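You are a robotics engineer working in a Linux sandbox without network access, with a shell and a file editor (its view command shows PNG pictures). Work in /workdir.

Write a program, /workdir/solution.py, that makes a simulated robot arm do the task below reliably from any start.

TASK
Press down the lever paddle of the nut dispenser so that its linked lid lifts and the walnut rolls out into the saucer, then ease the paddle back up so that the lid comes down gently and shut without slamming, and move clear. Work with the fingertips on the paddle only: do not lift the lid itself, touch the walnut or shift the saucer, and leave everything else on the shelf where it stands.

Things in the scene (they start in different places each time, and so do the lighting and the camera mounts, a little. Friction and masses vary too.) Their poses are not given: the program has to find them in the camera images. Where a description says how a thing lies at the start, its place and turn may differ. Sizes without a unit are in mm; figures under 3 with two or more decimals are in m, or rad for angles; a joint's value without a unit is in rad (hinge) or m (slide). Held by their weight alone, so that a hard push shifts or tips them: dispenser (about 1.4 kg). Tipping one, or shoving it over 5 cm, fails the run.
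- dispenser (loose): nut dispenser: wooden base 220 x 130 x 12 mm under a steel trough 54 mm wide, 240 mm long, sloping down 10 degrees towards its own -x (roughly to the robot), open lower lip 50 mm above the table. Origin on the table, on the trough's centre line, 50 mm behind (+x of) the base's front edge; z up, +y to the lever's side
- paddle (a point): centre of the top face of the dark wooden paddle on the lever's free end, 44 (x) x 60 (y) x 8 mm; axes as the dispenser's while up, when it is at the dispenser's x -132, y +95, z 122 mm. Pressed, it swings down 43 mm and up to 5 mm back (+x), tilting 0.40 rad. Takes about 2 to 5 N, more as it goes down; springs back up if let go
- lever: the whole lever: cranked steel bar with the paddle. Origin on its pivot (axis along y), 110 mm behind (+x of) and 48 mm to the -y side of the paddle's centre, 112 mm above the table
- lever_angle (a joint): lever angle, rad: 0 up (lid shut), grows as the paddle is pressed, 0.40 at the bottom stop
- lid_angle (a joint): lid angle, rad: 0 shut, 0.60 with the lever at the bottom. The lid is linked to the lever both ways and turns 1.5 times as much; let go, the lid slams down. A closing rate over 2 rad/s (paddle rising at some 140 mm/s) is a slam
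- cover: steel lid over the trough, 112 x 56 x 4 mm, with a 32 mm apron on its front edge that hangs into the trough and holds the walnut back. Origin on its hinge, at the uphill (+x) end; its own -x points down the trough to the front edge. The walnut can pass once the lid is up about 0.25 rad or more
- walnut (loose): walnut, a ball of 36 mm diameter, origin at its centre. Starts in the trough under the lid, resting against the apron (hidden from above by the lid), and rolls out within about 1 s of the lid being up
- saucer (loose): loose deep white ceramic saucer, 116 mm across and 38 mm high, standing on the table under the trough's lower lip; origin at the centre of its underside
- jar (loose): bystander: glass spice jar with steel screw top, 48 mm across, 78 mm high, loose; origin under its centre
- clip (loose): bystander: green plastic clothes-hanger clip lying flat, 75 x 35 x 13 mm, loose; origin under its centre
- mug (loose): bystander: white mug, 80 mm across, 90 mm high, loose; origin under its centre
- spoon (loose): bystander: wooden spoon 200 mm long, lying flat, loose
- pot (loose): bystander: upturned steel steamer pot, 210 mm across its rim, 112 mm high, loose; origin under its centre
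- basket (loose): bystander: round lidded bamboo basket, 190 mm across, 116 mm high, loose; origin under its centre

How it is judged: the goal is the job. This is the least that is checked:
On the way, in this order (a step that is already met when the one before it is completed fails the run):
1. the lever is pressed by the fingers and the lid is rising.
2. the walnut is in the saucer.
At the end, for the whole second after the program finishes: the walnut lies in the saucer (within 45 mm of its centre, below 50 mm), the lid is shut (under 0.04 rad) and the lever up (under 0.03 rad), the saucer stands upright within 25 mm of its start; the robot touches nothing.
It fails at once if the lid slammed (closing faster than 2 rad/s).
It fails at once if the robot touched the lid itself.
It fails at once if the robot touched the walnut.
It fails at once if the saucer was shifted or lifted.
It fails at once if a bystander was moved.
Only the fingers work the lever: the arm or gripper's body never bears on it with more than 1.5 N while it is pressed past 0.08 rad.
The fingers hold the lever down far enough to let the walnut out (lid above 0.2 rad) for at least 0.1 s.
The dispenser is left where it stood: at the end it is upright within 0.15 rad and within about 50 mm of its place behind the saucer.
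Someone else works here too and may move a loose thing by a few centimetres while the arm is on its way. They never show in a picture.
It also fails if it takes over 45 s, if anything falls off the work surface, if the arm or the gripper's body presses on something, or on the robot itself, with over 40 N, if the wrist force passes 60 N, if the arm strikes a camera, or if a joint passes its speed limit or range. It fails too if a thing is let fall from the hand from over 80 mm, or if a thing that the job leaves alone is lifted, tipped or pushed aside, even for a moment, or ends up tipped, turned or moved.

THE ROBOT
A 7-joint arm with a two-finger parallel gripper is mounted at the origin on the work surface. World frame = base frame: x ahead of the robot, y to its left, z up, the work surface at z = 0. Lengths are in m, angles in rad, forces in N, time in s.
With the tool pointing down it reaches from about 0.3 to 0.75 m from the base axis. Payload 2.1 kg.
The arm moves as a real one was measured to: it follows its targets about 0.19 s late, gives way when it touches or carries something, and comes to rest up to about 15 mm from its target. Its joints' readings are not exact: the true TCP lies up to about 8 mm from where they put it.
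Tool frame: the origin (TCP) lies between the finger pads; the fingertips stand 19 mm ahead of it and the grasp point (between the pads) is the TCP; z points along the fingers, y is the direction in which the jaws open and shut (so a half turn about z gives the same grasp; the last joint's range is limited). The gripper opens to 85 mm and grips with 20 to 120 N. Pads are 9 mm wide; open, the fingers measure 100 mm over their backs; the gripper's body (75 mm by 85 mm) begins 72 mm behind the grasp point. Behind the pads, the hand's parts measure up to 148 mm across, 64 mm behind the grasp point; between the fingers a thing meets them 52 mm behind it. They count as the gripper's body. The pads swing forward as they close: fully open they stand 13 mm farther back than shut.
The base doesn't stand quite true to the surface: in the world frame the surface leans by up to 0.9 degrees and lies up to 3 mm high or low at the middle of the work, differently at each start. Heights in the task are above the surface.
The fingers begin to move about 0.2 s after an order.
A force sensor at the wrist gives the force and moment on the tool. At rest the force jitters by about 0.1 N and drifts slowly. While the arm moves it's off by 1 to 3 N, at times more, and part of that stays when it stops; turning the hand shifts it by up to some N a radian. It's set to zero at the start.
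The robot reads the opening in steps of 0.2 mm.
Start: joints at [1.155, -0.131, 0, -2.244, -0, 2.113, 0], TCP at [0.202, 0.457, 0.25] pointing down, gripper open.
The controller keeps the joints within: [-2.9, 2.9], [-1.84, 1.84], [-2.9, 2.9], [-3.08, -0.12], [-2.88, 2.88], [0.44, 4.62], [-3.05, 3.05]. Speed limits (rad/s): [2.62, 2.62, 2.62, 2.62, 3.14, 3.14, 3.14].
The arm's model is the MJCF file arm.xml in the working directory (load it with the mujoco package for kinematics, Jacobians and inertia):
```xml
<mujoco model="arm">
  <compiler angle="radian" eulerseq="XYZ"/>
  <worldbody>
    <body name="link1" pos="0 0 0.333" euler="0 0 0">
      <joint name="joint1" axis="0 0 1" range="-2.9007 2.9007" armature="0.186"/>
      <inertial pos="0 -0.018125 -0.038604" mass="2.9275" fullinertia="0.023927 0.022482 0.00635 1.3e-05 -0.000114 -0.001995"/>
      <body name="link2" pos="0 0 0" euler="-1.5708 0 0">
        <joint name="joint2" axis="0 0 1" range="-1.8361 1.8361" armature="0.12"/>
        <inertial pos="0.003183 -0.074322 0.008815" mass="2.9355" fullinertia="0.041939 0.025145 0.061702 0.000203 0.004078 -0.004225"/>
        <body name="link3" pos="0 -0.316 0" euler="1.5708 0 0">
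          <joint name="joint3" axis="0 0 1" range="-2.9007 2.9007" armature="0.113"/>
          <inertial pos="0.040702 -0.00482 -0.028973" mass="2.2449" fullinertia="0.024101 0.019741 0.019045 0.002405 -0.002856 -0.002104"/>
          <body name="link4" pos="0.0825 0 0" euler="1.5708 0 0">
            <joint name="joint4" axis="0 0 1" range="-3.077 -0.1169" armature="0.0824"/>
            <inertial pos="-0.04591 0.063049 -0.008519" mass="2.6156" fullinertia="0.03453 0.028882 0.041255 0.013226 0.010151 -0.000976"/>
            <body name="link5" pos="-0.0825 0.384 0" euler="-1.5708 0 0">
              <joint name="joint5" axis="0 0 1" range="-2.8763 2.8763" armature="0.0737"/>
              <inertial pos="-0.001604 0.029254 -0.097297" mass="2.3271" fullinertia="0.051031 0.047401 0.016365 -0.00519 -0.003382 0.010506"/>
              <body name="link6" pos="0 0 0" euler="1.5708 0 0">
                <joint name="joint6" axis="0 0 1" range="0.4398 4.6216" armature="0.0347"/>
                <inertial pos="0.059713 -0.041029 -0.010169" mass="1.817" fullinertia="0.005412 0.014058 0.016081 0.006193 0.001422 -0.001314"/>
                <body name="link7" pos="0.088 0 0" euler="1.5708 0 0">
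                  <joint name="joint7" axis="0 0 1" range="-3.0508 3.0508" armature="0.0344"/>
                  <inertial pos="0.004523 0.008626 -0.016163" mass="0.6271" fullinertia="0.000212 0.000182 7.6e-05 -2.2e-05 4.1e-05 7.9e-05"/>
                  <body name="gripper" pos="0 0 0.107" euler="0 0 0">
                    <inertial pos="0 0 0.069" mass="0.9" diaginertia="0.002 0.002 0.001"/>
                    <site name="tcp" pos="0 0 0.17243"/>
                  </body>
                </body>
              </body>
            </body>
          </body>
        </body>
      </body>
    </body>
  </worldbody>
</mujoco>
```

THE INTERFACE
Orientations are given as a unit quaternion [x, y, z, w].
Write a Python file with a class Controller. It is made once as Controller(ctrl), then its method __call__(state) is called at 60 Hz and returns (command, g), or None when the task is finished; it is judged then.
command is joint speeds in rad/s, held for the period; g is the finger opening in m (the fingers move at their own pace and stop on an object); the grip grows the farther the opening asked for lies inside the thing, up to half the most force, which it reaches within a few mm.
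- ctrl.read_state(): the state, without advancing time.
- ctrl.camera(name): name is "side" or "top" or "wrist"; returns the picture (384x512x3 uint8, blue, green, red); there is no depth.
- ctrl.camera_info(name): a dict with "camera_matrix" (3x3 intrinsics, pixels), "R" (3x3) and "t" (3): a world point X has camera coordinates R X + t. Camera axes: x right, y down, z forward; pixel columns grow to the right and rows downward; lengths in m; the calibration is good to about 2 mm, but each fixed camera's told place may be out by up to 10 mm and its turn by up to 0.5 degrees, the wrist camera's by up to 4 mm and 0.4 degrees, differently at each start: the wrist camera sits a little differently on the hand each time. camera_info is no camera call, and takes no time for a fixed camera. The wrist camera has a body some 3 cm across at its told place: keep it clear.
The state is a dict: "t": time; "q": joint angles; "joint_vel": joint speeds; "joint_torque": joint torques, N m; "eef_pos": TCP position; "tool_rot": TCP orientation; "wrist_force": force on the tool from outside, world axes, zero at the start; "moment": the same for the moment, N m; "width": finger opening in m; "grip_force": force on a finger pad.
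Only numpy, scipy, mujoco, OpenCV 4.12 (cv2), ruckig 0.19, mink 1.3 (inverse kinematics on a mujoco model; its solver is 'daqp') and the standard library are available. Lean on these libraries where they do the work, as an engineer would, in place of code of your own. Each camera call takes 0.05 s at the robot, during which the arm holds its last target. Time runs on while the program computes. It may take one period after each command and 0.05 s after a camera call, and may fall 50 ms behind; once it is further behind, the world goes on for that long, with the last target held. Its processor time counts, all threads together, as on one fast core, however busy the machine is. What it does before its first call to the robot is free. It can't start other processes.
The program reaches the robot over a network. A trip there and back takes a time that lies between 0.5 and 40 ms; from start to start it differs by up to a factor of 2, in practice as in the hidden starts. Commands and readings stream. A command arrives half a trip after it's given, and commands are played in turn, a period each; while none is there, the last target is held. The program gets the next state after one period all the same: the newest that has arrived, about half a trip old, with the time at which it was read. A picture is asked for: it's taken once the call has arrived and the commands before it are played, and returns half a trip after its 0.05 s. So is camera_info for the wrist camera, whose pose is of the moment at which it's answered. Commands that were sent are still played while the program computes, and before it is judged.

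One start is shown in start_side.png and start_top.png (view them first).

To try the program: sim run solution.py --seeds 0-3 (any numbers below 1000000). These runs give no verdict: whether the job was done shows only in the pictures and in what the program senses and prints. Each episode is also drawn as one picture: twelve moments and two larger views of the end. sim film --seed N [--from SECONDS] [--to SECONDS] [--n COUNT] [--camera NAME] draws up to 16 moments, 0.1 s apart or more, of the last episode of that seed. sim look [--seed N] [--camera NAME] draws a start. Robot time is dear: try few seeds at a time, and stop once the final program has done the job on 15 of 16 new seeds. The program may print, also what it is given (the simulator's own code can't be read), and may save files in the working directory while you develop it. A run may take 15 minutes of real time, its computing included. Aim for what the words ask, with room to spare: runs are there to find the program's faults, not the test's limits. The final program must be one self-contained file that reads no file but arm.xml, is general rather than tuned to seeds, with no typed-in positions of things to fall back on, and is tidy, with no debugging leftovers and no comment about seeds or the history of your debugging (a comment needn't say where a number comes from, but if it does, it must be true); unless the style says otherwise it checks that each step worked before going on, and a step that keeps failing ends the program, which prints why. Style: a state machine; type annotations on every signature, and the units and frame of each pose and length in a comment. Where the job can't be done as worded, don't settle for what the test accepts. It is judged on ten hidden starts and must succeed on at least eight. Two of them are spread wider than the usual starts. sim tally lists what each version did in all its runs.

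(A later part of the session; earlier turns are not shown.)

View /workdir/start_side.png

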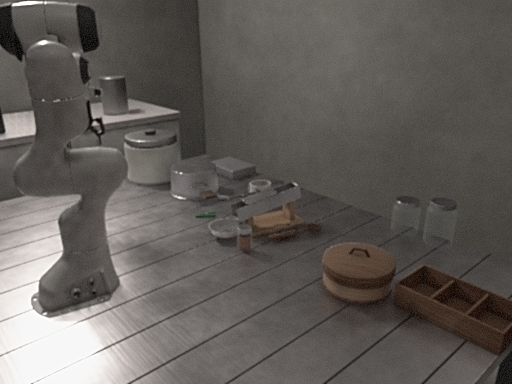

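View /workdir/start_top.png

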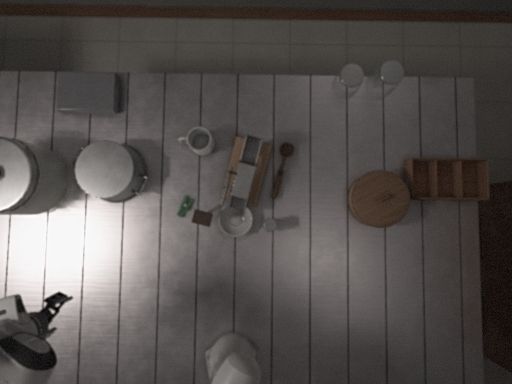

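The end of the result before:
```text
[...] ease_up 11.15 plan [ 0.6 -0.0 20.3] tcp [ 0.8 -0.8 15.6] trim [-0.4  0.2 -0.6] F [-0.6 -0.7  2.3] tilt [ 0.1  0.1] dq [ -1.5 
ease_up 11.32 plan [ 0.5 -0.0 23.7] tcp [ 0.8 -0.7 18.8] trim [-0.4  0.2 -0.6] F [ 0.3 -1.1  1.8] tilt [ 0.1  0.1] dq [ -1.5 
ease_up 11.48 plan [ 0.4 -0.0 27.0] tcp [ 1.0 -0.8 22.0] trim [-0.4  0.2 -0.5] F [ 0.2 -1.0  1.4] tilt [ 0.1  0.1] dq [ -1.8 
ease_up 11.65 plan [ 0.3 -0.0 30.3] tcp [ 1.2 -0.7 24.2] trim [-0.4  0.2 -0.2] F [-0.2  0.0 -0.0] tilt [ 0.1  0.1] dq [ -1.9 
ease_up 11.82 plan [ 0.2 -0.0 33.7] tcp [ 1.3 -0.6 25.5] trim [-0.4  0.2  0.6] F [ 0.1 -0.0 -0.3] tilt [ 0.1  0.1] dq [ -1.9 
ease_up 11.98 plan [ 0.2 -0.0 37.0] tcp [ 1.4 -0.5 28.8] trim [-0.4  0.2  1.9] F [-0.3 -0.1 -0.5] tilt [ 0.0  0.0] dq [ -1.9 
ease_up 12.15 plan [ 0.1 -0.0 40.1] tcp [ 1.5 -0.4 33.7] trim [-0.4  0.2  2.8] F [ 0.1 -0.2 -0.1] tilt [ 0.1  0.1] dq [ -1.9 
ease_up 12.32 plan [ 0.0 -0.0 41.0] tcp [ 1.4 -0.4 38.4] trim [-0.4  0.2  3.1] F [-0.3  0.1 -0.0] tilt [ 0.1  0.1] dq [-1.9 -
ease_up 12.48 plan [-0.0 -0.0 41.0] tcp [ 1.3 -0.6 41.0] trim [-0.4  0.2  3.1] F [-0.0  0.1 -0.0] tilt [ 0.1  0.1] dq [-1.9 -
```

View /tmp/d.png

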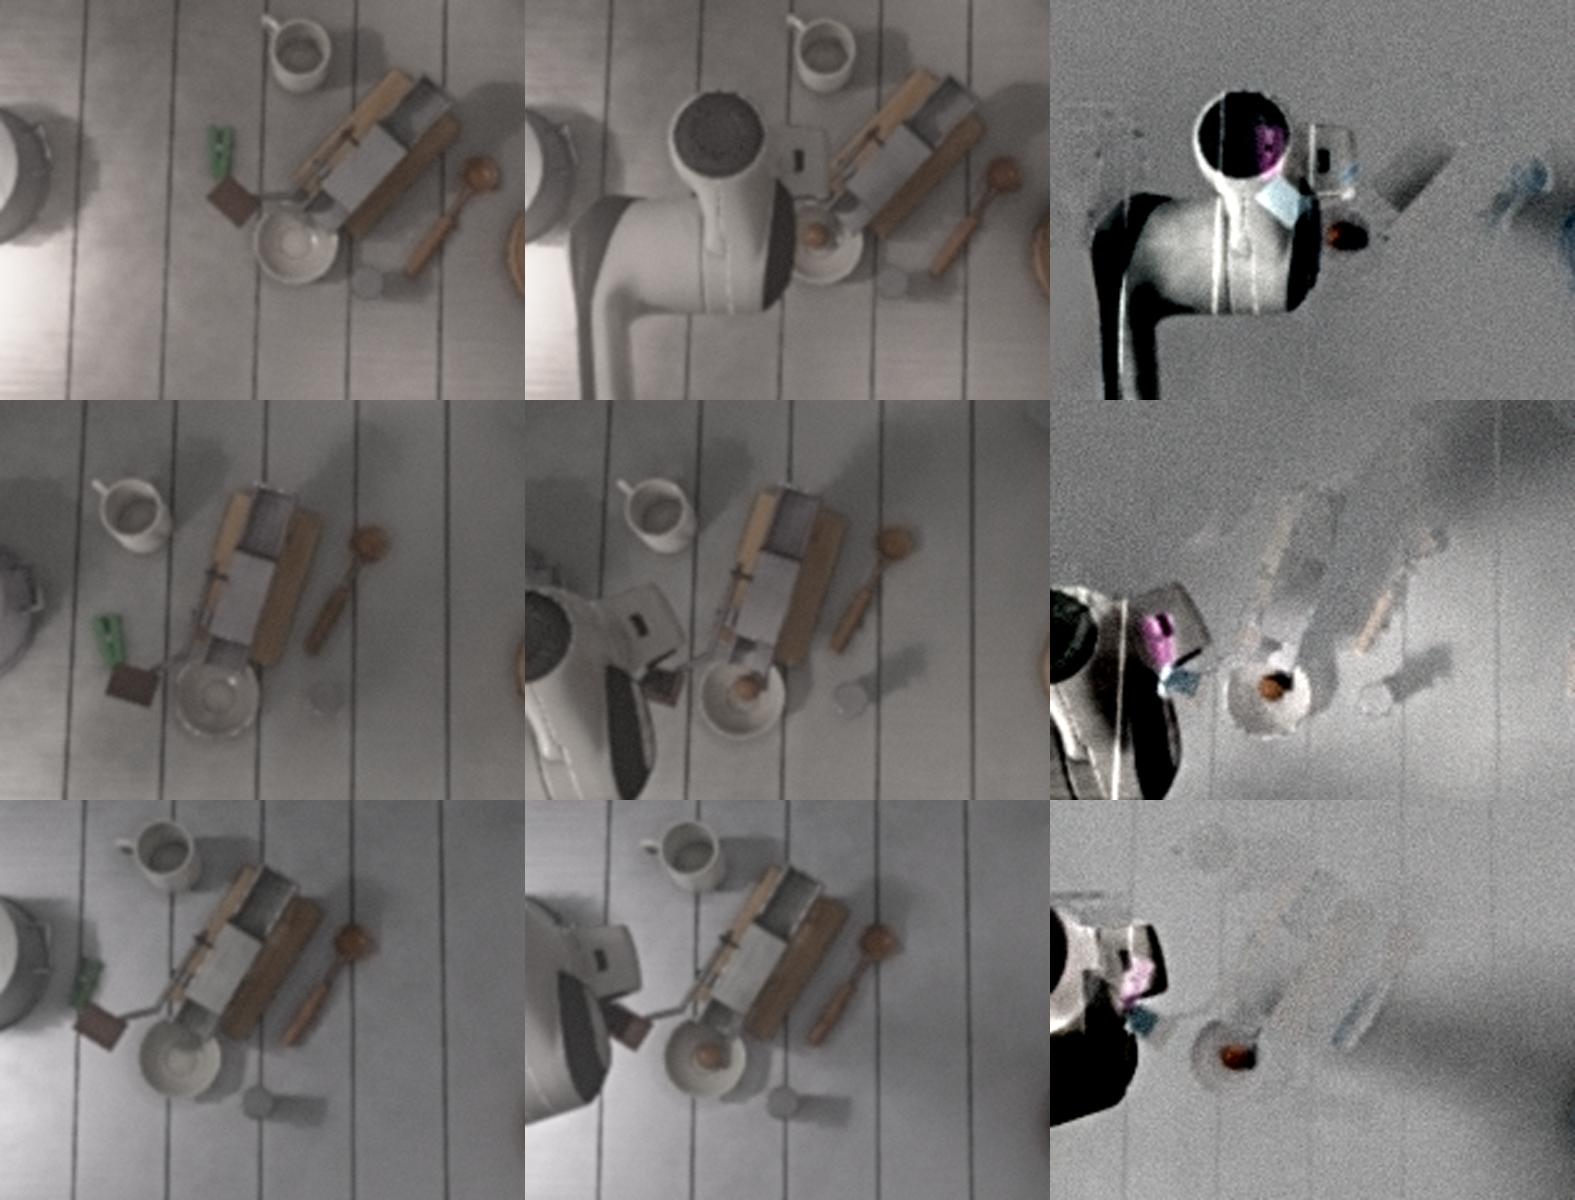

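```bash
cd /workdir; python - <<'E'
import pickle,glob,numpy as np
np.set_printoptions(precision=1,suppress=True,linewidth=200,floatmode='fixed',sign=' ')
log,pics=pickle.load(open(sorted(glob.glob('dev/run_*.pkl'))[-2],'rb'))
for cur,st,pl,tr in log[::8]:
    if 2.4<st['t']<8: print(cur,'%.2f'%st['t'],pl*1e3,(st['eef_pos']-pl)*1e3,tr*1e3,st['wrist_force'])
E
cat solution.py
```

```text
hover 2.47 [ 502.0  146.0  251.0] [-1.4 -2.0 -4.1] [ 4.2  3.3  4.2] [ 0.8 -1.1  0.5]
hover 2.60 [ 502.0  146.0  251.0] [-0.6 -0.9 -2.3] [ 4.2  3.4  4.9] [ 0.8 -1.6  0.3]
hover 2.73 [ 502.0  146.0  251.0] [-0.0 -0.5 -0.9] [ 4.2  3.5  5.1] [ 0.8 -1.3 -0.3]
hover 2.87 [ 502.0  146.0  251.0] [ 0.5 -0.4  0.1] [ 4.2  3.5  5.1] [ 0.4 -1.5  0.1]
poise 3.07 [ 502.0  146.0  251.0] [ 0.6 -0.4  0.4] [ 4.2  3.5  5.1] [ 0.9 -1.2 -0.2]
poise 3.20 [ 502.6  146.1  250.3] [-0.0 -0.5  1.1] [ 4.2  3.5  5.1] [ 0.8 -1.3 -0.0]
poise 3.33 [ 503.7  146.3  247.1] [-1.1 -0.6  4.1] [ 4.2  3.5  5.1] [ 0.7 -1.7  0.1]
poise 3.47 [ 504.8  146.4  241.0] [-0.0 -0.2  9.9] [ 4.1  3.5  4.9] [ 0.7 -1.5  0.6]
poise 3.60 [ 505.8  146.5  232.2] [  0.8   0.2  14.7] [ 3.8  3.5  4.5] [ 0.5 -1.5  0.5]
poise 3.73 [ 506.9  146.7  221.7] [  2.1   0.8  18.0] [ 3.1  3.4  4.0] [ 1.0 -1.5  0.3]
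poise 3.87 [ 508.0  146.8  211.0] [  2.7   1.1  18.3] [ 2.2  3.3  3.5] [ 0.7 -1.2 -0.6]
poise 4.00 [ 509.0  147.0  200.3] [  2.2   1.2  17.2] [ 1.3  3.1  3.2] [ 0.6 -1.2  0.3]
poise 4.13 [ 510.1  147.1  189.8] [  1.2   1.0  16.2] [ 0.6  2.9  3.2] [ 0.5 -1.4 -0.2]
poise 4.27 [ 511.2  147.2  180.6] [  0.2   0.9  14.6] [ 0.2  2.8  3.2] [ 0.9 -1.1  0.9]
poise 4.40 [ 512.3  147.4  174.1] [-0.7  0.8 11.1] [ 0.1  2.7  3.2] [ 0.9 -0.5 -0.1]
poise 4.53 [ 513.3  147.5  170.5] [-1.3  0.8  6.5] [ 0.1  2.6  3.2] [-0.0 -1.7 -0.2]
poise 4.67 [ 514.1  147.6  169.5] [-0.9  1.0  2.2] [ 0.1  2.5  3.2] [ 0.4 -1.9  0.2]
poise 4.80 [ 514.1  147.7  169.5] [ 1.4  1.6  1.2] [-0.0  2.3  3.2] [ 1.0 -1.5  0.2]
poise 4.93 [ 514.1  147.7  169.5] [ 2.3  1.9  1.5] [-0.4  2.0  3.0] [ 0.5 -1.5  0.2]
poise 5.07 [ 514.1  147.7  169.5] [ 2.3  1.9  1.5] [-0.8  1.7  2.8] [ 0.5 -1.4  0.2]
poise 5.20 [ 514.1  147.7  169.5] [ 2.3  1.9  1.5] [-1.3  1.4  2.6] [ 0.5 -1.3  0.1]
poise 5.33 [ 514.1  147.7  169.5] [ 2.3  1.9  1.5] [-1.7  1.1  2.4] [ 0.1 -1.3 -0.0]
poise 5.47 [ 514.1  147.7  169.5] [ 2.3  1.9  1.5] [-2.1  0.8  2.1] [ 0.7 -1.3  0.0]
poise 5.60 [ 514.1  147.7  169.5] [ 2.3  1.9  1.5] [-2.5  0.4  1.9] [ 0.2 -1.3 -0.2]
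poise 5.73 [ 514.1  147.7  169.5] [ 2.3  1.9  1.5] [-2.9  0.1  1.7] [ 0.3 -1.4  0.0]
poise 5.87 [ 514.1  147.7  169.5] [ 2.2  1.9  1.5] [-3.3 -0.2  1.5] [ 0.6 -1.4  0.0]
touch 6.07 [ 514.1  147.7  169.5] [ 1.7  1.7  1.0] [-3.6 -0.4  1.3] [ 0.3 -1.5  0.1]
touch 6.20 [ 514.0  147.8  168.8] [ 1.5  1.3  1.4] [-3.6 -0.4  1.3] [ 0.5 -1.2  0.2]
touch 6.33 [ 513.9  147.9  166.1] [ 0.9  1.0  3.2] [-3.6 -0.4  1.3] [ 0.7 -1.1  0.3]
touch 6.47 [ 513.7  148.0  162.8] [-1.6  0.1  3.7] [-3.6 -0.4  1.4] [ 0.6 -1.6 -0.2]
touch 6.60 [ 513.6  148.1  159.5] [-3.0 -0.4  3.6] [-3.6 -0.4  1.5] [ 0.6 -1.7 -0.1]
touch 6.73 [ 513.5  148.2  156.1] [-3.4 -0.7  3.7] [-3.6 -0.4  1.7] [ 0.9 -1.1  0.1]
touch 6.87 [ 513.4  148.3  152.8] [-3.4 -0.9  3.8] [-3.6 -0.4  1.9] [ 0.9 -1.5 -0.1]
touch 7.00 [ 513.3  148.4  149.5] [-3.4 -1.0  4.0] [-3.6 -0.4  2.0] [ 0.2 -1.4  0.3]
touch 7.13 [ 513.2  148.5  146.1] [-3.3 -1.2  4.1] [-3.6 -0.4  2.0] [ 0.6 -1.2  0.5]
touch 7.27 [ 513.0  148.7  142.8] [-3.3 -1.3  4.4] [-3.6 -0.4  2.1] [-0.2 -0.8  2.1]
touch 7.40 [ 513.0  148.7  139.8] [-3.4 -1.4  6.2] [-3.6 -0.4  2.0] [-0.3 -0.6  3.1]
touch 7.53 [ 512.9  148.8  138.8] [-3.4 -1.4  5.8] [-3.6 -0.4  1.5] [-0.3 -1.0  2.7]
touch 7.67 [ 512.8  148.9  140.0] [-3.5 -1.4  2.6] [-3.6 -0.4  0.7] [ 0.0 -0.6  2.6]
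touch 7.80 [ 512.7  149.0  141.6] [-3.4 -1.5  0.2] [-3.6 -0.4  0.0] [-0.6 -0.7  3.4]
touch 7.93 [ 512.6  149.0  142.0] [-3.3 -1.5 -0.2] [-3.6 -0.4 -0.2] [-0.2 -0.9  2.8]
"""Work the nut dispenser's paddle with the shut fingertips, then ease it back up.

The top camera finds the dispenser. The wrist camera then fits the paddle's outline, which
gives its place relative to the hand and, while it is pressed, the lever's angle. The stroke
is counted from the height at which the force sensor feels the paddle.

Lengths are in m, angles in rad, forces in N and times in s unless marked px. Frames:
  world   the robot's base frame, as the joint readings give it; z up.
  paddle  origin at the centre of the raised paddle's top face, axes as the dispenser's
          (+x up the trough, +y to the lever's side, z up).
"""

from __future__ import annotations

from collections import Counter, deque
from collections.abc import Callable, Generator
from dataclasses import dataclass, replace
from enum import Enum, auto
from itertools import product
from typing import Any

import cv2
import mink
import mujoco
import numpy as np
from ruckig import InputParameter, OutputParameter, Result, Ruckig
from scipy.optimize import least_squares
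from scipy.spatial.transform import Rotation

Array = np.ndarray
Reading = dict[str, Any]

UP = np.array([0.0, 0.0, 1.0])

# The dispenser and the things with it.
PADDLE_HEIGHT = 0.122  # m, raised top face above the table
PIVOT = np.array([0.110, -0.048, -0.010])  # m, paddle frame
PADDLE_CORNERS = np.array(list(product((-0.022, 0.022), (-0.030, 0.030), (0.0, -0.008))))  # m, paddle frame
TROUGH_Y = -0.095  # m, paddle frame: the trough's centre line
BASE_X = (0.082, 0.302)  # m, paddle frame: front and back edge of the wooden base
BASE_HALF_WIDTH = 0.065  # m
BASE_Z = 0.012 - PADDLE_HEIGHT  # m, paddle frame: top of the base
SAUCER_RADIUS = 0.058  # m
SAUCER_RIM_Z = 0.038 - PADDLE_HEIGHT  # m, paddle frame
UNDER_LIP = np.array([BASE_X[0] - SAUCER_RADIUS, TROUGH_Y, SAUCER_RIM_Z])  # m, paddle frame: saucer against the base
WALNUT_RADIUS = 0.018  # m
WALNUT_Z = 0.024 - PADDLE_HEIGHT  # m, paddle frame: about the walnut's centre when in the saucer

# The robot.
PERIOD = 1 / 60  # s
SERVO_LAG = 0.21  # s from a target being sent to the readings following it
DEAD_ZONE = np.array([0, 0.006, 0, 0.0065, 0, 0.021, 0])  # rad, each way: target travel lost to joint friction
FINGERTIP = 0.019  # m, fingertips ahead of the TCP
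PAD_EDGE = np.array([0.0045, 0.0, 0.0])  # m, paddle frame axes: the fingertips' edge that bears on the tilted paddle
SHUT = 0.0  # m, finger opening

# The plan.
HOVER_GAP = 0.110  # m, fingertips above the paddle for the first look and at the end
POISE_GAP = 0.022  # m, fingertips above the paddle for the last look before pressing
TOUCH_RANGE = 0.012  # m, how far the felt height of the paddle may lie from the seen one
TOUCH_DEPTH = 0.005  # m, about what the arm runs on after feeling the paddle
HOVER_TOLERANCE = 0.030  # m, level, fingertips from the paddle's centre
POISE_TOLERANCE = 0.005  # m, likewise
TOUCH_TOLERANCE = 0.011  # m, likewise
SAUCER_TOLERANCE = 0.045  # m, level, saucer from its place under the lip
PRESS_ANGLE = 0.28  # rad, lever: the walnut passes from about 0.17, the stop is at 0.40
OPEN_ANGLE = 0.23  # rad, lever: the least that counts as pressed
UP_ANGLE = 0.03  # rad, lever: the most that counts as up
TOUCH_FORCE = 1.1  # N, upward on the tool
FORCE_LIMIT = 8.0  # N, upward on the tool; the paddle takes about 2 to 5
TRAVEL_SPEED = 0.25  # m/s
APPROACH_SPEED = 0.08  # m/s
PRESS_SPEED = 0.025  # m/s
EASE_SPEED = 0.020  # m/s; the lid slams from about 0.14
CLEAR_SPEED = 0.12  # m/s
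SETTLE_TIME = 1.5  # s, the longest wait for the arm to come to rest after a move
WALNUT_WAIT = 4.0  # s
MAX_RETRIES = 3  # for each state


# ---------------------------------------------------------------- geometry


def turn(axis: str, angle: float) -> Array:
    """Rotation matrix for `angle` (rad) about `axis`."""
    return Rotation.from_euler(axis, angle).as_matrix()


def grid(xs: Array | tuple[float, ...], ys: Array | tuple[float, ...], z: float) -> Array:
    """Points (len(xs), len(ys), 3) on a level plane, in the frame and unit of the arguments."""
    x, y = np.meshgrid(xs, ys, indexing="ij")
    return np.stack([x, y, np.full_like(x, z)], axis=-1)


def spokes(count: int) -> Array:
    """Level unit vectors (count, 3), evenly spread round a circle."""
    angles = np.linspace(0, 2 * np.pi, count, endpoint=False)
    return np.column_stack([np.cos(angles), np.sin(angles), np.zeros(count)])


@dataclass(frozen=True)
class Paddle:
    """Where the paddle frame is, and how far the lever is pressed."""

    centre: Array  # m, world: origin of the paddle frame
    yaw: float  # rad, of the paddle frame about world z
    angle: float = 0.0  # rad, lever

    def to_world(self, points: Array) -> Array:
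        """Points fixed to the dispenser (m, paddle frame) -> m, world."""
        return points @ turn("z", self.yaw).T + self.centre

    def swung(self, points: Array) -> Array:
        """Points fixed to the lever (m, paddle frame with the lever up) -> m, world."""
        return self.to_world((points - PIVOT) @ turn("y", -self.angle).T + PIVOT)

    def tcp_above(self, gap: float) -> Array:
        """TCP (m, world) with the fingertips `gap` (m) above the raised paddle's centre."""
        return self.centre + (FINGERTIP + gap) * UP

    def tcp_pressing(self, angle: float) -> Array:
        """TCP (m, world) with the fingertips holding the lever at `angle` (rad)."""
        contact = replace(self, angle=angle).swung(PAD_EDGE)
        return contact - turn("z", self.yaw) @ PAD_EDGE + FINGERTIP * UP


# ---------------------------------------------------------------- vision


class View:
    """One picture with its calibration, and the maps made from it."""

    def __init__(self, picture: Array, info: dict[str, Any]) -> None:
        self.intrinsics = np.asarray(info["camera_matrix"])  # px
        self.rotation = np.asarray(info["R"])  # world -> camera
        self.translation = np.asarray(info["t"])  # m, camera frame
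        self.colour = cv2.GaussianBlur(picture.astype(np.float32), (0, 0), 0.8) + 8  # blue, green, red
        blue, green, red = cv2.split(np.log(self.colour))  # logarithms, so that the lighting matters little
        self.lightness = (blue + green + red) / 3
        # Wood and walnut are warm (red); the table, steel, saucer and robot are near zero.
        self.warmth = red - (blue + green) / 2
        self.warmth -= np.median(self.warmth)

    def project(self, points: Array) -> Array:
        """Points (..., 3; m, world) -> (..., 2; px)."""
        rays = (points @ self.rotation.T + self.translation) @ self.intrinsics.T
        return rays[..., :2] / rays[..., 2:]

    def read(self, layer: Array, points: Array) -> Array:
        """Values of a picture-sized map at points (rows, columns, 3; m, world)."""
        return sample(layer, self.project(points))


def sample(layer: Array, pixels: Array) -> Array:
    """Values of a map at positions (rows, columns, 2; px)."""
    return cv2.remap(layer, pixels.astype(np.float32), None, cv2.INTER_LINEAR, borderMode=cv2.BORDER_REPLICATE)


def warm_spots(view: View, plane: Array) -> list[Array]:
    """Centres (m, world) of paddle-sized warm patches on a plane of points 4 mm apart, clearest first."""
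    plan = view.read(np.clip(view.warmth, 0, 0.3), plane)
    surround = (cv2.blur(plan, (25, 25)) * 25**2 - cv2.blur(plan, (17, 17)) * 17**2) / (25**2 - 17**2)
    contrast = cv2.GaussianBlur(cv2.blur(plan, (11, 11)) - surround, (0, 0), 1.0)
    peaks = (contrast == cv2.dilate(contrast, np.ones((9, 9)))) & (contrast > 0.02)
    return list(plane[peaks][np.argsort(-contrast[peaks])])


def find_dispenser(view: View) -> Paddle | None:
    """Rough pose from the top camera: a warm patch with the base's two warm strips behind it."""
    along = np.linspace(BASE_X[0] + 0.01, BASE_X[1] - 0.01, 12)  # m, paddle frame, as are all the regions
    across_x, across_y = np.linspace(-0.015, 0.015, 4), np.linspace(-0.022, 0.022, 5)
    strip = BASE_HALF_WIDTH - np.array([0.007, 0.018])
    face = grid(across_x, across_y, 0.0)
    around = [grid((x,), across_y, 0.0) for x in (-0.033, 0.033)] + [grid(across_x, (y,), 0.0) for y in (-0.041, 0.041)]
    strips = [grid(along, TROUGH_Y + side * strip, BASE_Z) for side in (-1, 1)]
    beside = [grid(along, (TROUGH_Y + side * (BASE_HALF_WIDTH + 0.013),), BASE_Z) for side in (-1, 1)]
    trough = grid(along, (TROUGH_Y,), 0.0)

    yaws = np.radians(np.arange(-90.0, 91.0, 2.0))
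    turns = np.array([turn("z", yaw) for yaw in yaws])
    warmth = np.clip(view.warmth, 0, 0.3)

    def mean_warmth(regions: list[Array], centre: Array) -> Array:
        """Mean over each region (m, paddle frame) placed at `centre` (m, world): (region, yaw)."""
        placed = [region.reshape(-1, 3) @ turns.transpose(0, 2, 1) + centre for region in regions]
        return np.array([view.read(warmth, points).mean(axis=1) for points in placed])

    best, best_score = None, 0.04
    in_reach = grid(np.arange(0.25, 0.80, 0.004), np.arange(-0.55, 0.55, 0.004), PADDLE_HEIGHT)  # m, world
    for centre in warm_spots(view, in_reach):
        paddle = mean_warmth([face], centre)[0] - mean_warmth(around, centre).max(axis=0)
        base = (
            mean_warmth(strips, centre).mean(axis=0)
            - (mean_warmth(beside, centre).mean(axis=0) + mean_warmth([trough], centre)[0]) / 2
        )
        score = np.sqrt(paddle.clip(min=0) * base.clip(min=0))
        if score.max() > best_score:
            best, best_score = Paddle(centre, float(yaws[score.argmax()])), score.max()
    return best


def find_edges(view: View, paddle: Paddle, reach: int) -> tuple[Array, Array, Array, int]:
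    """Look for the paddle's outline within `reach` (px) of where `paddle` puts it.

    Returns the outline points that have an edge near them (m, paddle frame), those edges (px),
    their outward normals, and the number of points tried.
    """
    corners = view.project(paddle.swung(PADDLE_CORNERS))
    hull = cv2.convexHull(corners.astype(np.float32), returnPoints=False).ravel()
    points, normals = [], []
    for i, j in zip(hull, np.roll(hull, -1)):
        if PADDLE_CORNERS[i, 2] == PADDLE_CORNERS[j, 2]:  # not one of the short upright edges
            run = corners[j] - corners[i]
            for share in np.linspace(0.12, 0.88, 16):
                points.append(PADDLE_CORNERS[i] + share * (PADDLE_CORNERS[j] - PADDLE_CORNERS[i]))
                normals.append(np.array([run[1], -run[0]]) / np.linalg.norm(run))
    points, normals = np.array(points), np.array(normals)

    step = 0.25  # px
    offsets = np.arange(-reach, reach + step, step)
    lines = view.project(paddle.swung(points))[:, None] + offsets[:, None] * normals[:, None]
    out = normals[:, None]
    # The paddle is warmer than what lies round it, and mostly darker. The fingers in front are not warm.
    likeness = view.colour @ np.array([-2.0, -2.0, 3.0], np.float32)
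    brightness = sample(view.colour, lines).mean(axis=(1, 2))[:, None]
    drop = (sample(likeness, lines - out) - sample(likeness, lines + out)) / brightness
    drop[sample(view.warmth, lines - 2.5 * out) - sample(view.warmth, lines + 2.5 * out) < 0.05] = 0
    found = drop.max(axis=1) > 0.15
    edges = lines[np.arange(len(lines)), drop.argmax(axis=1)]
    return points[found], edges[found], normals[found], len(points)


def fit_paddle(view: View, guess: Paddle, free_lever: bool) -> Paddle | None:
    """Fit the paddle's outline in a wrist picture; None if the outline is not there.
< truncated lines 276-317 >
...ER_RADIUS - 0.002, SAUCER_RADIUS + 0.002)
    )
    return centres[np.abs(inside - outside).clip(max=0.2).mean(axis=1).argmax()]


def walnut_in_saucer(view: View, paddle: Paddle) -> bool:
    """Whether a wrist picture shows a warm, walnut-sized disc well inside the saucer."""
    warmth = view.warmth.copy()
    outline = cv2.convexHull(view.project(paddle.swung(1.15 * PADDLE_CORNERS)).astype(np.int32))
    cv2.fillConvexPoly(warmth, outline, 0.0)
    saucer = find_saucer(view, paddle)
    span = np.arange(-0.036, 0.037, 0.003)  # m, from the saucer's centre
    offsets = grid(span, span, WALNUT_Z - SAUCER_RIM_Z).reshape(-1, 3)
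    centres = saucer + offsets[np.linalg.norm(offsets[:, :2], axis=1) <= span[-1]]
    inside, outside = (
        np.median(view.read(warmth, paddle.to_world(centres[:, None] + share * WALNUT_RADIUS * spokes(16))), axis=1)
        for share in (0.6, 1.5)
    )
    return bool((inside - outside).max() > 0.12)


# ---------------------------------------------------------------- motion


class Arm:
    """Moves the downward-pointing tool on smooth straight lines, and trims off the arm's sag and friction."""

    def __init__(self) -> None:
        model = mujoco.MjModel.from_xml_path("arm.xml")
        self.joints = mink.Configuration(model)  # the joint angles wanted
        self.lead = np.zeros(7)  # rad: how far the targets sent run ahead of them
        self.tool_task = mink.FrameTask("tcp", "site", position_cost=1.0, orientation_cost=0.5, lm_damping=1e-3)
        self.elbow_task = mink.PostureTask(model, cost=0.02 * np.eye(7)[2])
        speeds = {model.joint(i).name: 1.5 for i in range(model.njnt)}  # rad/s
        self.limits = [mink.ConfigurationLimit(model), mink.VelocityLimit(model, speeds)]
        self.planner = Ruckig(4, PERIOD)  # TCP x, y, z (m, world) and the yaw of the tool's x axis (rad)
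        self.request, self.plan = InputParameter(4), OutputParameter(4)
        self.planned: deque[Array] = deque(maxlen=round(SERVO_LAG / PERIOD))  # m, world: latest planned TCPs
        self.trim = np.zeros(3)  # m, world: added to the planned TCP
        self.trim_sideways = True
        self.arrived = True

    def start(self, reading: Reading) -> tuple[Array, float]:
        """Take over the arm at rest. Returns its TCP (m, world) and yaw (rad)."""
        self.joints.update(reading["q"])
        self.elbow_task.set_target(reading["q"])
        x_axis = Rotation.from_quat(reading["tool_rot"]).apply([1.0, 0.0, 0.0])
        tcp, yaw = np.array(reading["eef_pos"]), float(np.arctan2(x_axis[1], x_axis[0]))
        self.request.current_position = [*tcp, yaw]
        self.planned.extend([tcp] * self.planned.maxlen)
        self.aim(tcp, yaw, APPROACH_SPEED)
        return tcp, yaw

    def aim(self, tcp: Array, yaw: float, speed: float, touching: bool = False) -> None:
        """Head for `tcp` (m, world) and `yaw` (rad) at `speed` (m/s).

        While `touching`, only the height is trimmed, so that no side force builds up.
        """
        acceleration = max(2 * speed, 0.15)  # m/s^2
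        self.request.target_position = [*tcp, yaw]
        self.request.max_velocity = [speed] * 3 + [1.0]
        self.request.max_acceleration = [acceleration] * 3 + [2.0]
        self.request.max_jerk = [6 * acceleration] * 3 + [12.0]
        self.trim_sideways = not touching
        self.arrived = False

    def step(self, reading: Reading) -> Array:
        """Joint speeds (rad/s) for the next period."""
        self.arrived = self.planner.update(self.request, self.plan) == Result.Finished
        self.plan.pass_to_input(self.request)
        *tcp, yaw = self.plan.new_position
        self.planned.append(np.array(tcp))

        if np.linalg.norm(self.planned[-1] - self.planned[0]) < 1.2 * APPROACH_SPEED * SERVO_LAG:
            error = self.planned[0] - reading["eef_pos"]  # m, world
            error -= error.clip(-0.0007, 0.0007)  # a dead band, or it would hunt against the friction
            error[:2] *= self.trim_sideways
            self.trim = (self.trim + 2.0 * PERIOD * error).clip(-0.025, 0.025)

        pointing_down = mink.SO3.from_matrix(turn("z", yaw) @ turn("x", np.pi))
        self.tool_task.set_target(mink.SE3.from_rotation_and_translation(pointing_down, self.planned[-1] + self.trim))
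        tasks = [self.tool_task, self.elbow_task]
        speeds = mink.solve_ik(self.joints, tasks, PERIOD, "daqp", damping=1e-6, limits=self.limits)
        self.joints.integrate_inplace(speeds, PERIOD)

        # Cross each dead zone quickly on reversal: joints that break free in turn push the paddle sideways.
        lead = (self.lead + (6 * speeds).clip(-0.4, 0.4) * PERIOD).clip(-DEAD_ZONE, DEAD_ZONE)
        crossing, self.lead = (lead - self.lead) / PERIOD, lead
        return speeds + crossing


# ---------------------------------------------------------------- the state machine


class State(Enum):
    SURVEY = auto()  # find the dispenser from above, the arm out of the way
    HOVER = auto()  # go well above the paddle and find it with the wrist camera
    POISE = auto()  # go just above the paddle and confirm that it is under the fingertips
    TOUCH = auto()  # go down until the paddle is felt, and see that the fingertips are on it
    PRESS = auto()  # push the lever down and measure its angle
    HOLD = auto()  # wait for the walnut
    EASE_UP = auto()  # let the lever rise slowly and see that it is up
    CLEAR = auto()  # move away and check the result
    DONE = auto()


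# s: begun later than this, a state would leave too little of the 45 s to finish and move clear.
LATEST_START = {State.SURVEY: 16.0, State.HOVER: 21.0, State.POISE: 25.0, State.TOUCH: 27.0, State.PRESS: 30.0}

Step = Generator[None, None, State]  # yields once a period, returns the next state


class Controller:
    """Runs the states in turn. After a failure it still eases the lever up and moves clear."""

    def __init__(self, ctrl: Any) -> None:
        cv2.setNumThreads(1)
        self.ctrl = ctrl
        self.arm = Arm()
        self.readings: deque[Reading] = deque(maxlen=10)  # newest last
        self.home: tuple[Array, float] | None = None  # TCP (m, world) and yaw (rad) at the start
        self.paddle: Paddle | None = None  # as last seen with the lever up
        self.free_force = 0.0  # N, world z: the sensor's reading with nothing touched
        self.lift = 0.0  # m, world z: how far the paddle is felt to lie above where it is seen
        self.touching = False  # whether the fingertips may be on the paddle
        self.delivered = False  # whether the walnut has been seen in the saucer
        self.retries: Counter[State] = Counter()
        self.failure: str | None = None
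        self.machine = self.run()

    def __call__(self, state: Reading) -> tuple[Array, float] | None:
        self.readings.append(state)
        try:
            next(self.machine)
        except StopIteration:
            return None
        return self.arm.step(state), SHUT

    def run(self) -> Generator[None, None, None]:
        steps: dict[State, Callable[[], Step]] = {
            State.SURVEY: self.survey,
            State.HOVER: self.hover,
            State.POISE: self.poise,
            State.TOUCH: self.touch,
            State.PRESS: self.press,
            State.HOLD: self.hold,
            State.EASE_UP: self.ease_up,
            State.CLEAR: self.clear,
        }
        self.home = self.arm.start(self.readings[-1])
        state = State.SURVEY
        while state is not State.DONE:
            if self.now() > LATEST_START.get(state, np.inf):
                state = self.give_up(f"no time is left for {state.name}")
            else:
                state = yield from steps[state]()
        print(f"FAILED: {self.failure}." if self.failure else "Done: walnut in the saucer, lever up, hand clear.")

    # The states.

    def survey(self) -> Step:
        yield from self.move(*self.home, TRAVEL_SPEED)
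        self.paddle = find_dispenser(self.look("top"))
        if self.paddle is None:
            return self.retry(State.SURVEY, "the top camera shows no dispenser")
        return State.HOVER

    def hover(self) -> Step:
        yield from self.move(self.paddle.tcp_above(HOVER_GAP), self.paddle.yaw, TRAVEL_SPEED)
        seen = find_paddle(self.look("wrist"), self.paddle)
        if seen is None:
            return self.retry(State.SURVEY, "the wrist camera shows no paddle")
        self.paddle = seen
        if self.aim_error(seen) > HOVER_TOLERANCE:
            return self.retry(State.HOVER, "the paddle is not where it was")
        self.free_force = self.upward_force()
        return State.POISE

    def poise(self) -> Step:
        if (yield from self.move(self.paddle.tcp_above(POISE_GAP), self.paddle.yaw, APPROACH_SPEED, FORCE_LIMIT)):
            self.touching = True
            return self.retry(State.EASE_UP, "the hand met something on its way down")
        view = self.look("wrist")
        seen = find_paddle(view, self.paddle)
        if seen is None:
            return self.retry(State.HOVER, "the paddle was lost from view")
        self.paddle = seen
        if self.aim_error(seen) > POISE_TOLERANCE:
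            return self.retry(State.POISE, "the fingertips are off the paddle's centre")
        if np.linalg.norm(find_saucer(view, seen) - UNDER_LIP) > SAUCER_TOLERANCE:
            return self.retry(State.HOVER, "the saucer is not under the trough's lip")
        self.free_force = self.upward_force()
        return State.TOUCH

    def touch(self) -> Step:
        self.touching = True
        if not (yield from self.move(self.paddle.tcp_above(-TOUCH_RANGE), self.paddle.yaw, PRESS_SPEED, TOUCH_FORCE)):
            return self.retry(State.EASE_UP, "the fingertips felt no paddle")
        self.lift = min(self.tcp()[2] - self.paddle.tcp_above(0.0)[2], TOUCH_RANGE)
        yield from self.move(self.paddle.tcp_above(self.lift - TOUCH_DEPTH), self.paddle.yaw, PRESS_SPEED)
        seen = find_paddle(self.look("wrist"), self.paddle)
        if seen is None or self.aim_error(seen) > TOUCH_TOLERANCE:
            return self.retry(State.EASE_UP, "the fingertips are not well on the paddle")
        return State.PRESS

    def press(self) -> Step:
        target = self.paddle.tcp_pressing(PRESS_ANGLE) + self.lift * UP
        resisted = yield from self.move(target, self.paddle.yaw, PRESS_SPEED, FORCE_LIMIT)
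        if resisted:
            yield from self.move(self.tcp() + 0.003 * UP, self.paddle.yaw, EASE_SPEED)
        view, expected = self.look("wrist"), replace(self.paddle, angle=PRESS_ANGLE)
        pressed = fit_paddle(view, expected, free_lever=True)
        if (pressed and pressed.angle >= OPEN_ANGLE) or walnut_in_saucer(view, expected):
            return State.HOLD
        if pressed and pressed.angle > OPEN_ANGLE / 2 and not resisted:
            self.lift -= (PRESS_ANGLE - pressed.angle) * PIVOT[0]
            return self.retry(State.PRESS, f"the lever is only at {pressed.angle:.2f} rad")
        return self.retry(State.EASE_UP, "the lever is not seen to go down")

    def hold(self) -> Step:
        pressed = replace(self.paddle, angle=PRESS_ANGLE)
        deadline = self.now() + WALNUT_WAIT
        sightings = 0
        while sightings < 2:  # twice running, so that it has stayed there
            if self.now() > deadline:
                return self.give_up("the lever is down but no walnut shows in the saucer")
            yield from self.wait(0.4)
            sightings = sightings + 1 if walnut_in_saucer(self.look("wrist"), pressed) else 0
        self.delivered = True
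        return State.EASE_UP

    def ease_up(self) -> Step:
        yield from self.move(self.paddle.tcp_above(POISE_GAP), self.paddle.yaw, EASE_SPEED)
        self.touching = False
        if self.failure:
            return State.CLEAR
        if not self.delivered:
            return State.HOVER
        released = fit_paddle(self.look("wrist"), self.paddle, free_lever=True)
        if released is None or released.angle > UP_ANGLE:
            return self.retry(State.EASE_UP, "the lever is not seen to be up")
        return State.CLEAR

    def clear(self) -> Step:
        if self.paddle is None:  # the arm is still at home
            return State.DONE
        yield from self.move(self.paddle.tcp_above(HOVER_GAP), self.paddle.yaw, CLEAR_SPEED)
        if not self.failure and not walnut_in_saucer(self.look("wrist"), self.paddle):
            return self.retry(State.CLEAR, "the walnut no longer shows in the saucer")
        return State.DONE

    # What the states share.

    def retry(self, state: State, why: str) -> State:
        """Go on from `state`, unless that has been tried too often."""
        self.retries[state] += 1
        if self.retries[state] > MAX_RETRIES:
            return self.give_up(why)
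        print(f"{self.now():.1f} s: {why}; going to {state.name}.")
        return state

    def give_up(self, why: str) -> State:
        self.failure = why
        return State.EASE_UP if self.touching else State.CLEAR

    def move(self, tcp: Array, yaw: float, speed: float, force: float = np.inf) -> Generator[None, None, bool]:
        """Go to `tcp` (m, world) and `yaw` (rad) at `speed` (m/s) and come to rest.

        Returns True at once, the arm still moving, if the tool is pushed up by `force` (N).
        """
        self.arm.aim(tcp, yaw, speed, self.touching)
        settle_by = np.inf  # s
        while self.now() < settle_by:
            yield
            if self.upward_force() - self.free_force > force:
                return True
            if self.arm.arrived:
                settle_by = min(settle_by, self.now() + SETTLE_TIME)
                path = np.array([reading["eef_pos"] for reading in self.readings])  # m, world
                miss = (path[-1] - tcp)[2:] if self.touching else path[-1] - tcp
                if np.ptp(path, axis=0).max() < 0.0005 and np.abs(miss).max() < 0.002:
                    break
        return False

    def wait(self, duration: float) -> Generator[None, None, None]:
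        """Stay put for `duration` (s)."""
        for _ in range(round(duration / PERIOD)):
            yield

    def look(self, camera: str) -> View:
        return View(self.ctrl.camera(camera), self.ctrl.camera_info(camera))

    def now(self) -> float:
        """Time (s) of the newest reading."""
        return self.readings[-1]["t"]

    def tcp(self) -> Array:
        """Newest reading of the TCP (m, world)."""
        return np.asarray(self.readings[-1]["eef_pos"])

    def upward_force(self) -> float:
        """Force on the tool (N, world z), lightly smoothed."""
        return float(np.mean([reading["wrist_force"][2] for reading in list(self.readings)[-4:]]))

    def aim_error(self, paddle: Paddle) -> float:
        """Level distance (m) from the fingertips to the paddle's centre."""
        return float(np.linalg.norm((self.tcp() - paddle.centre)[:2]))
```

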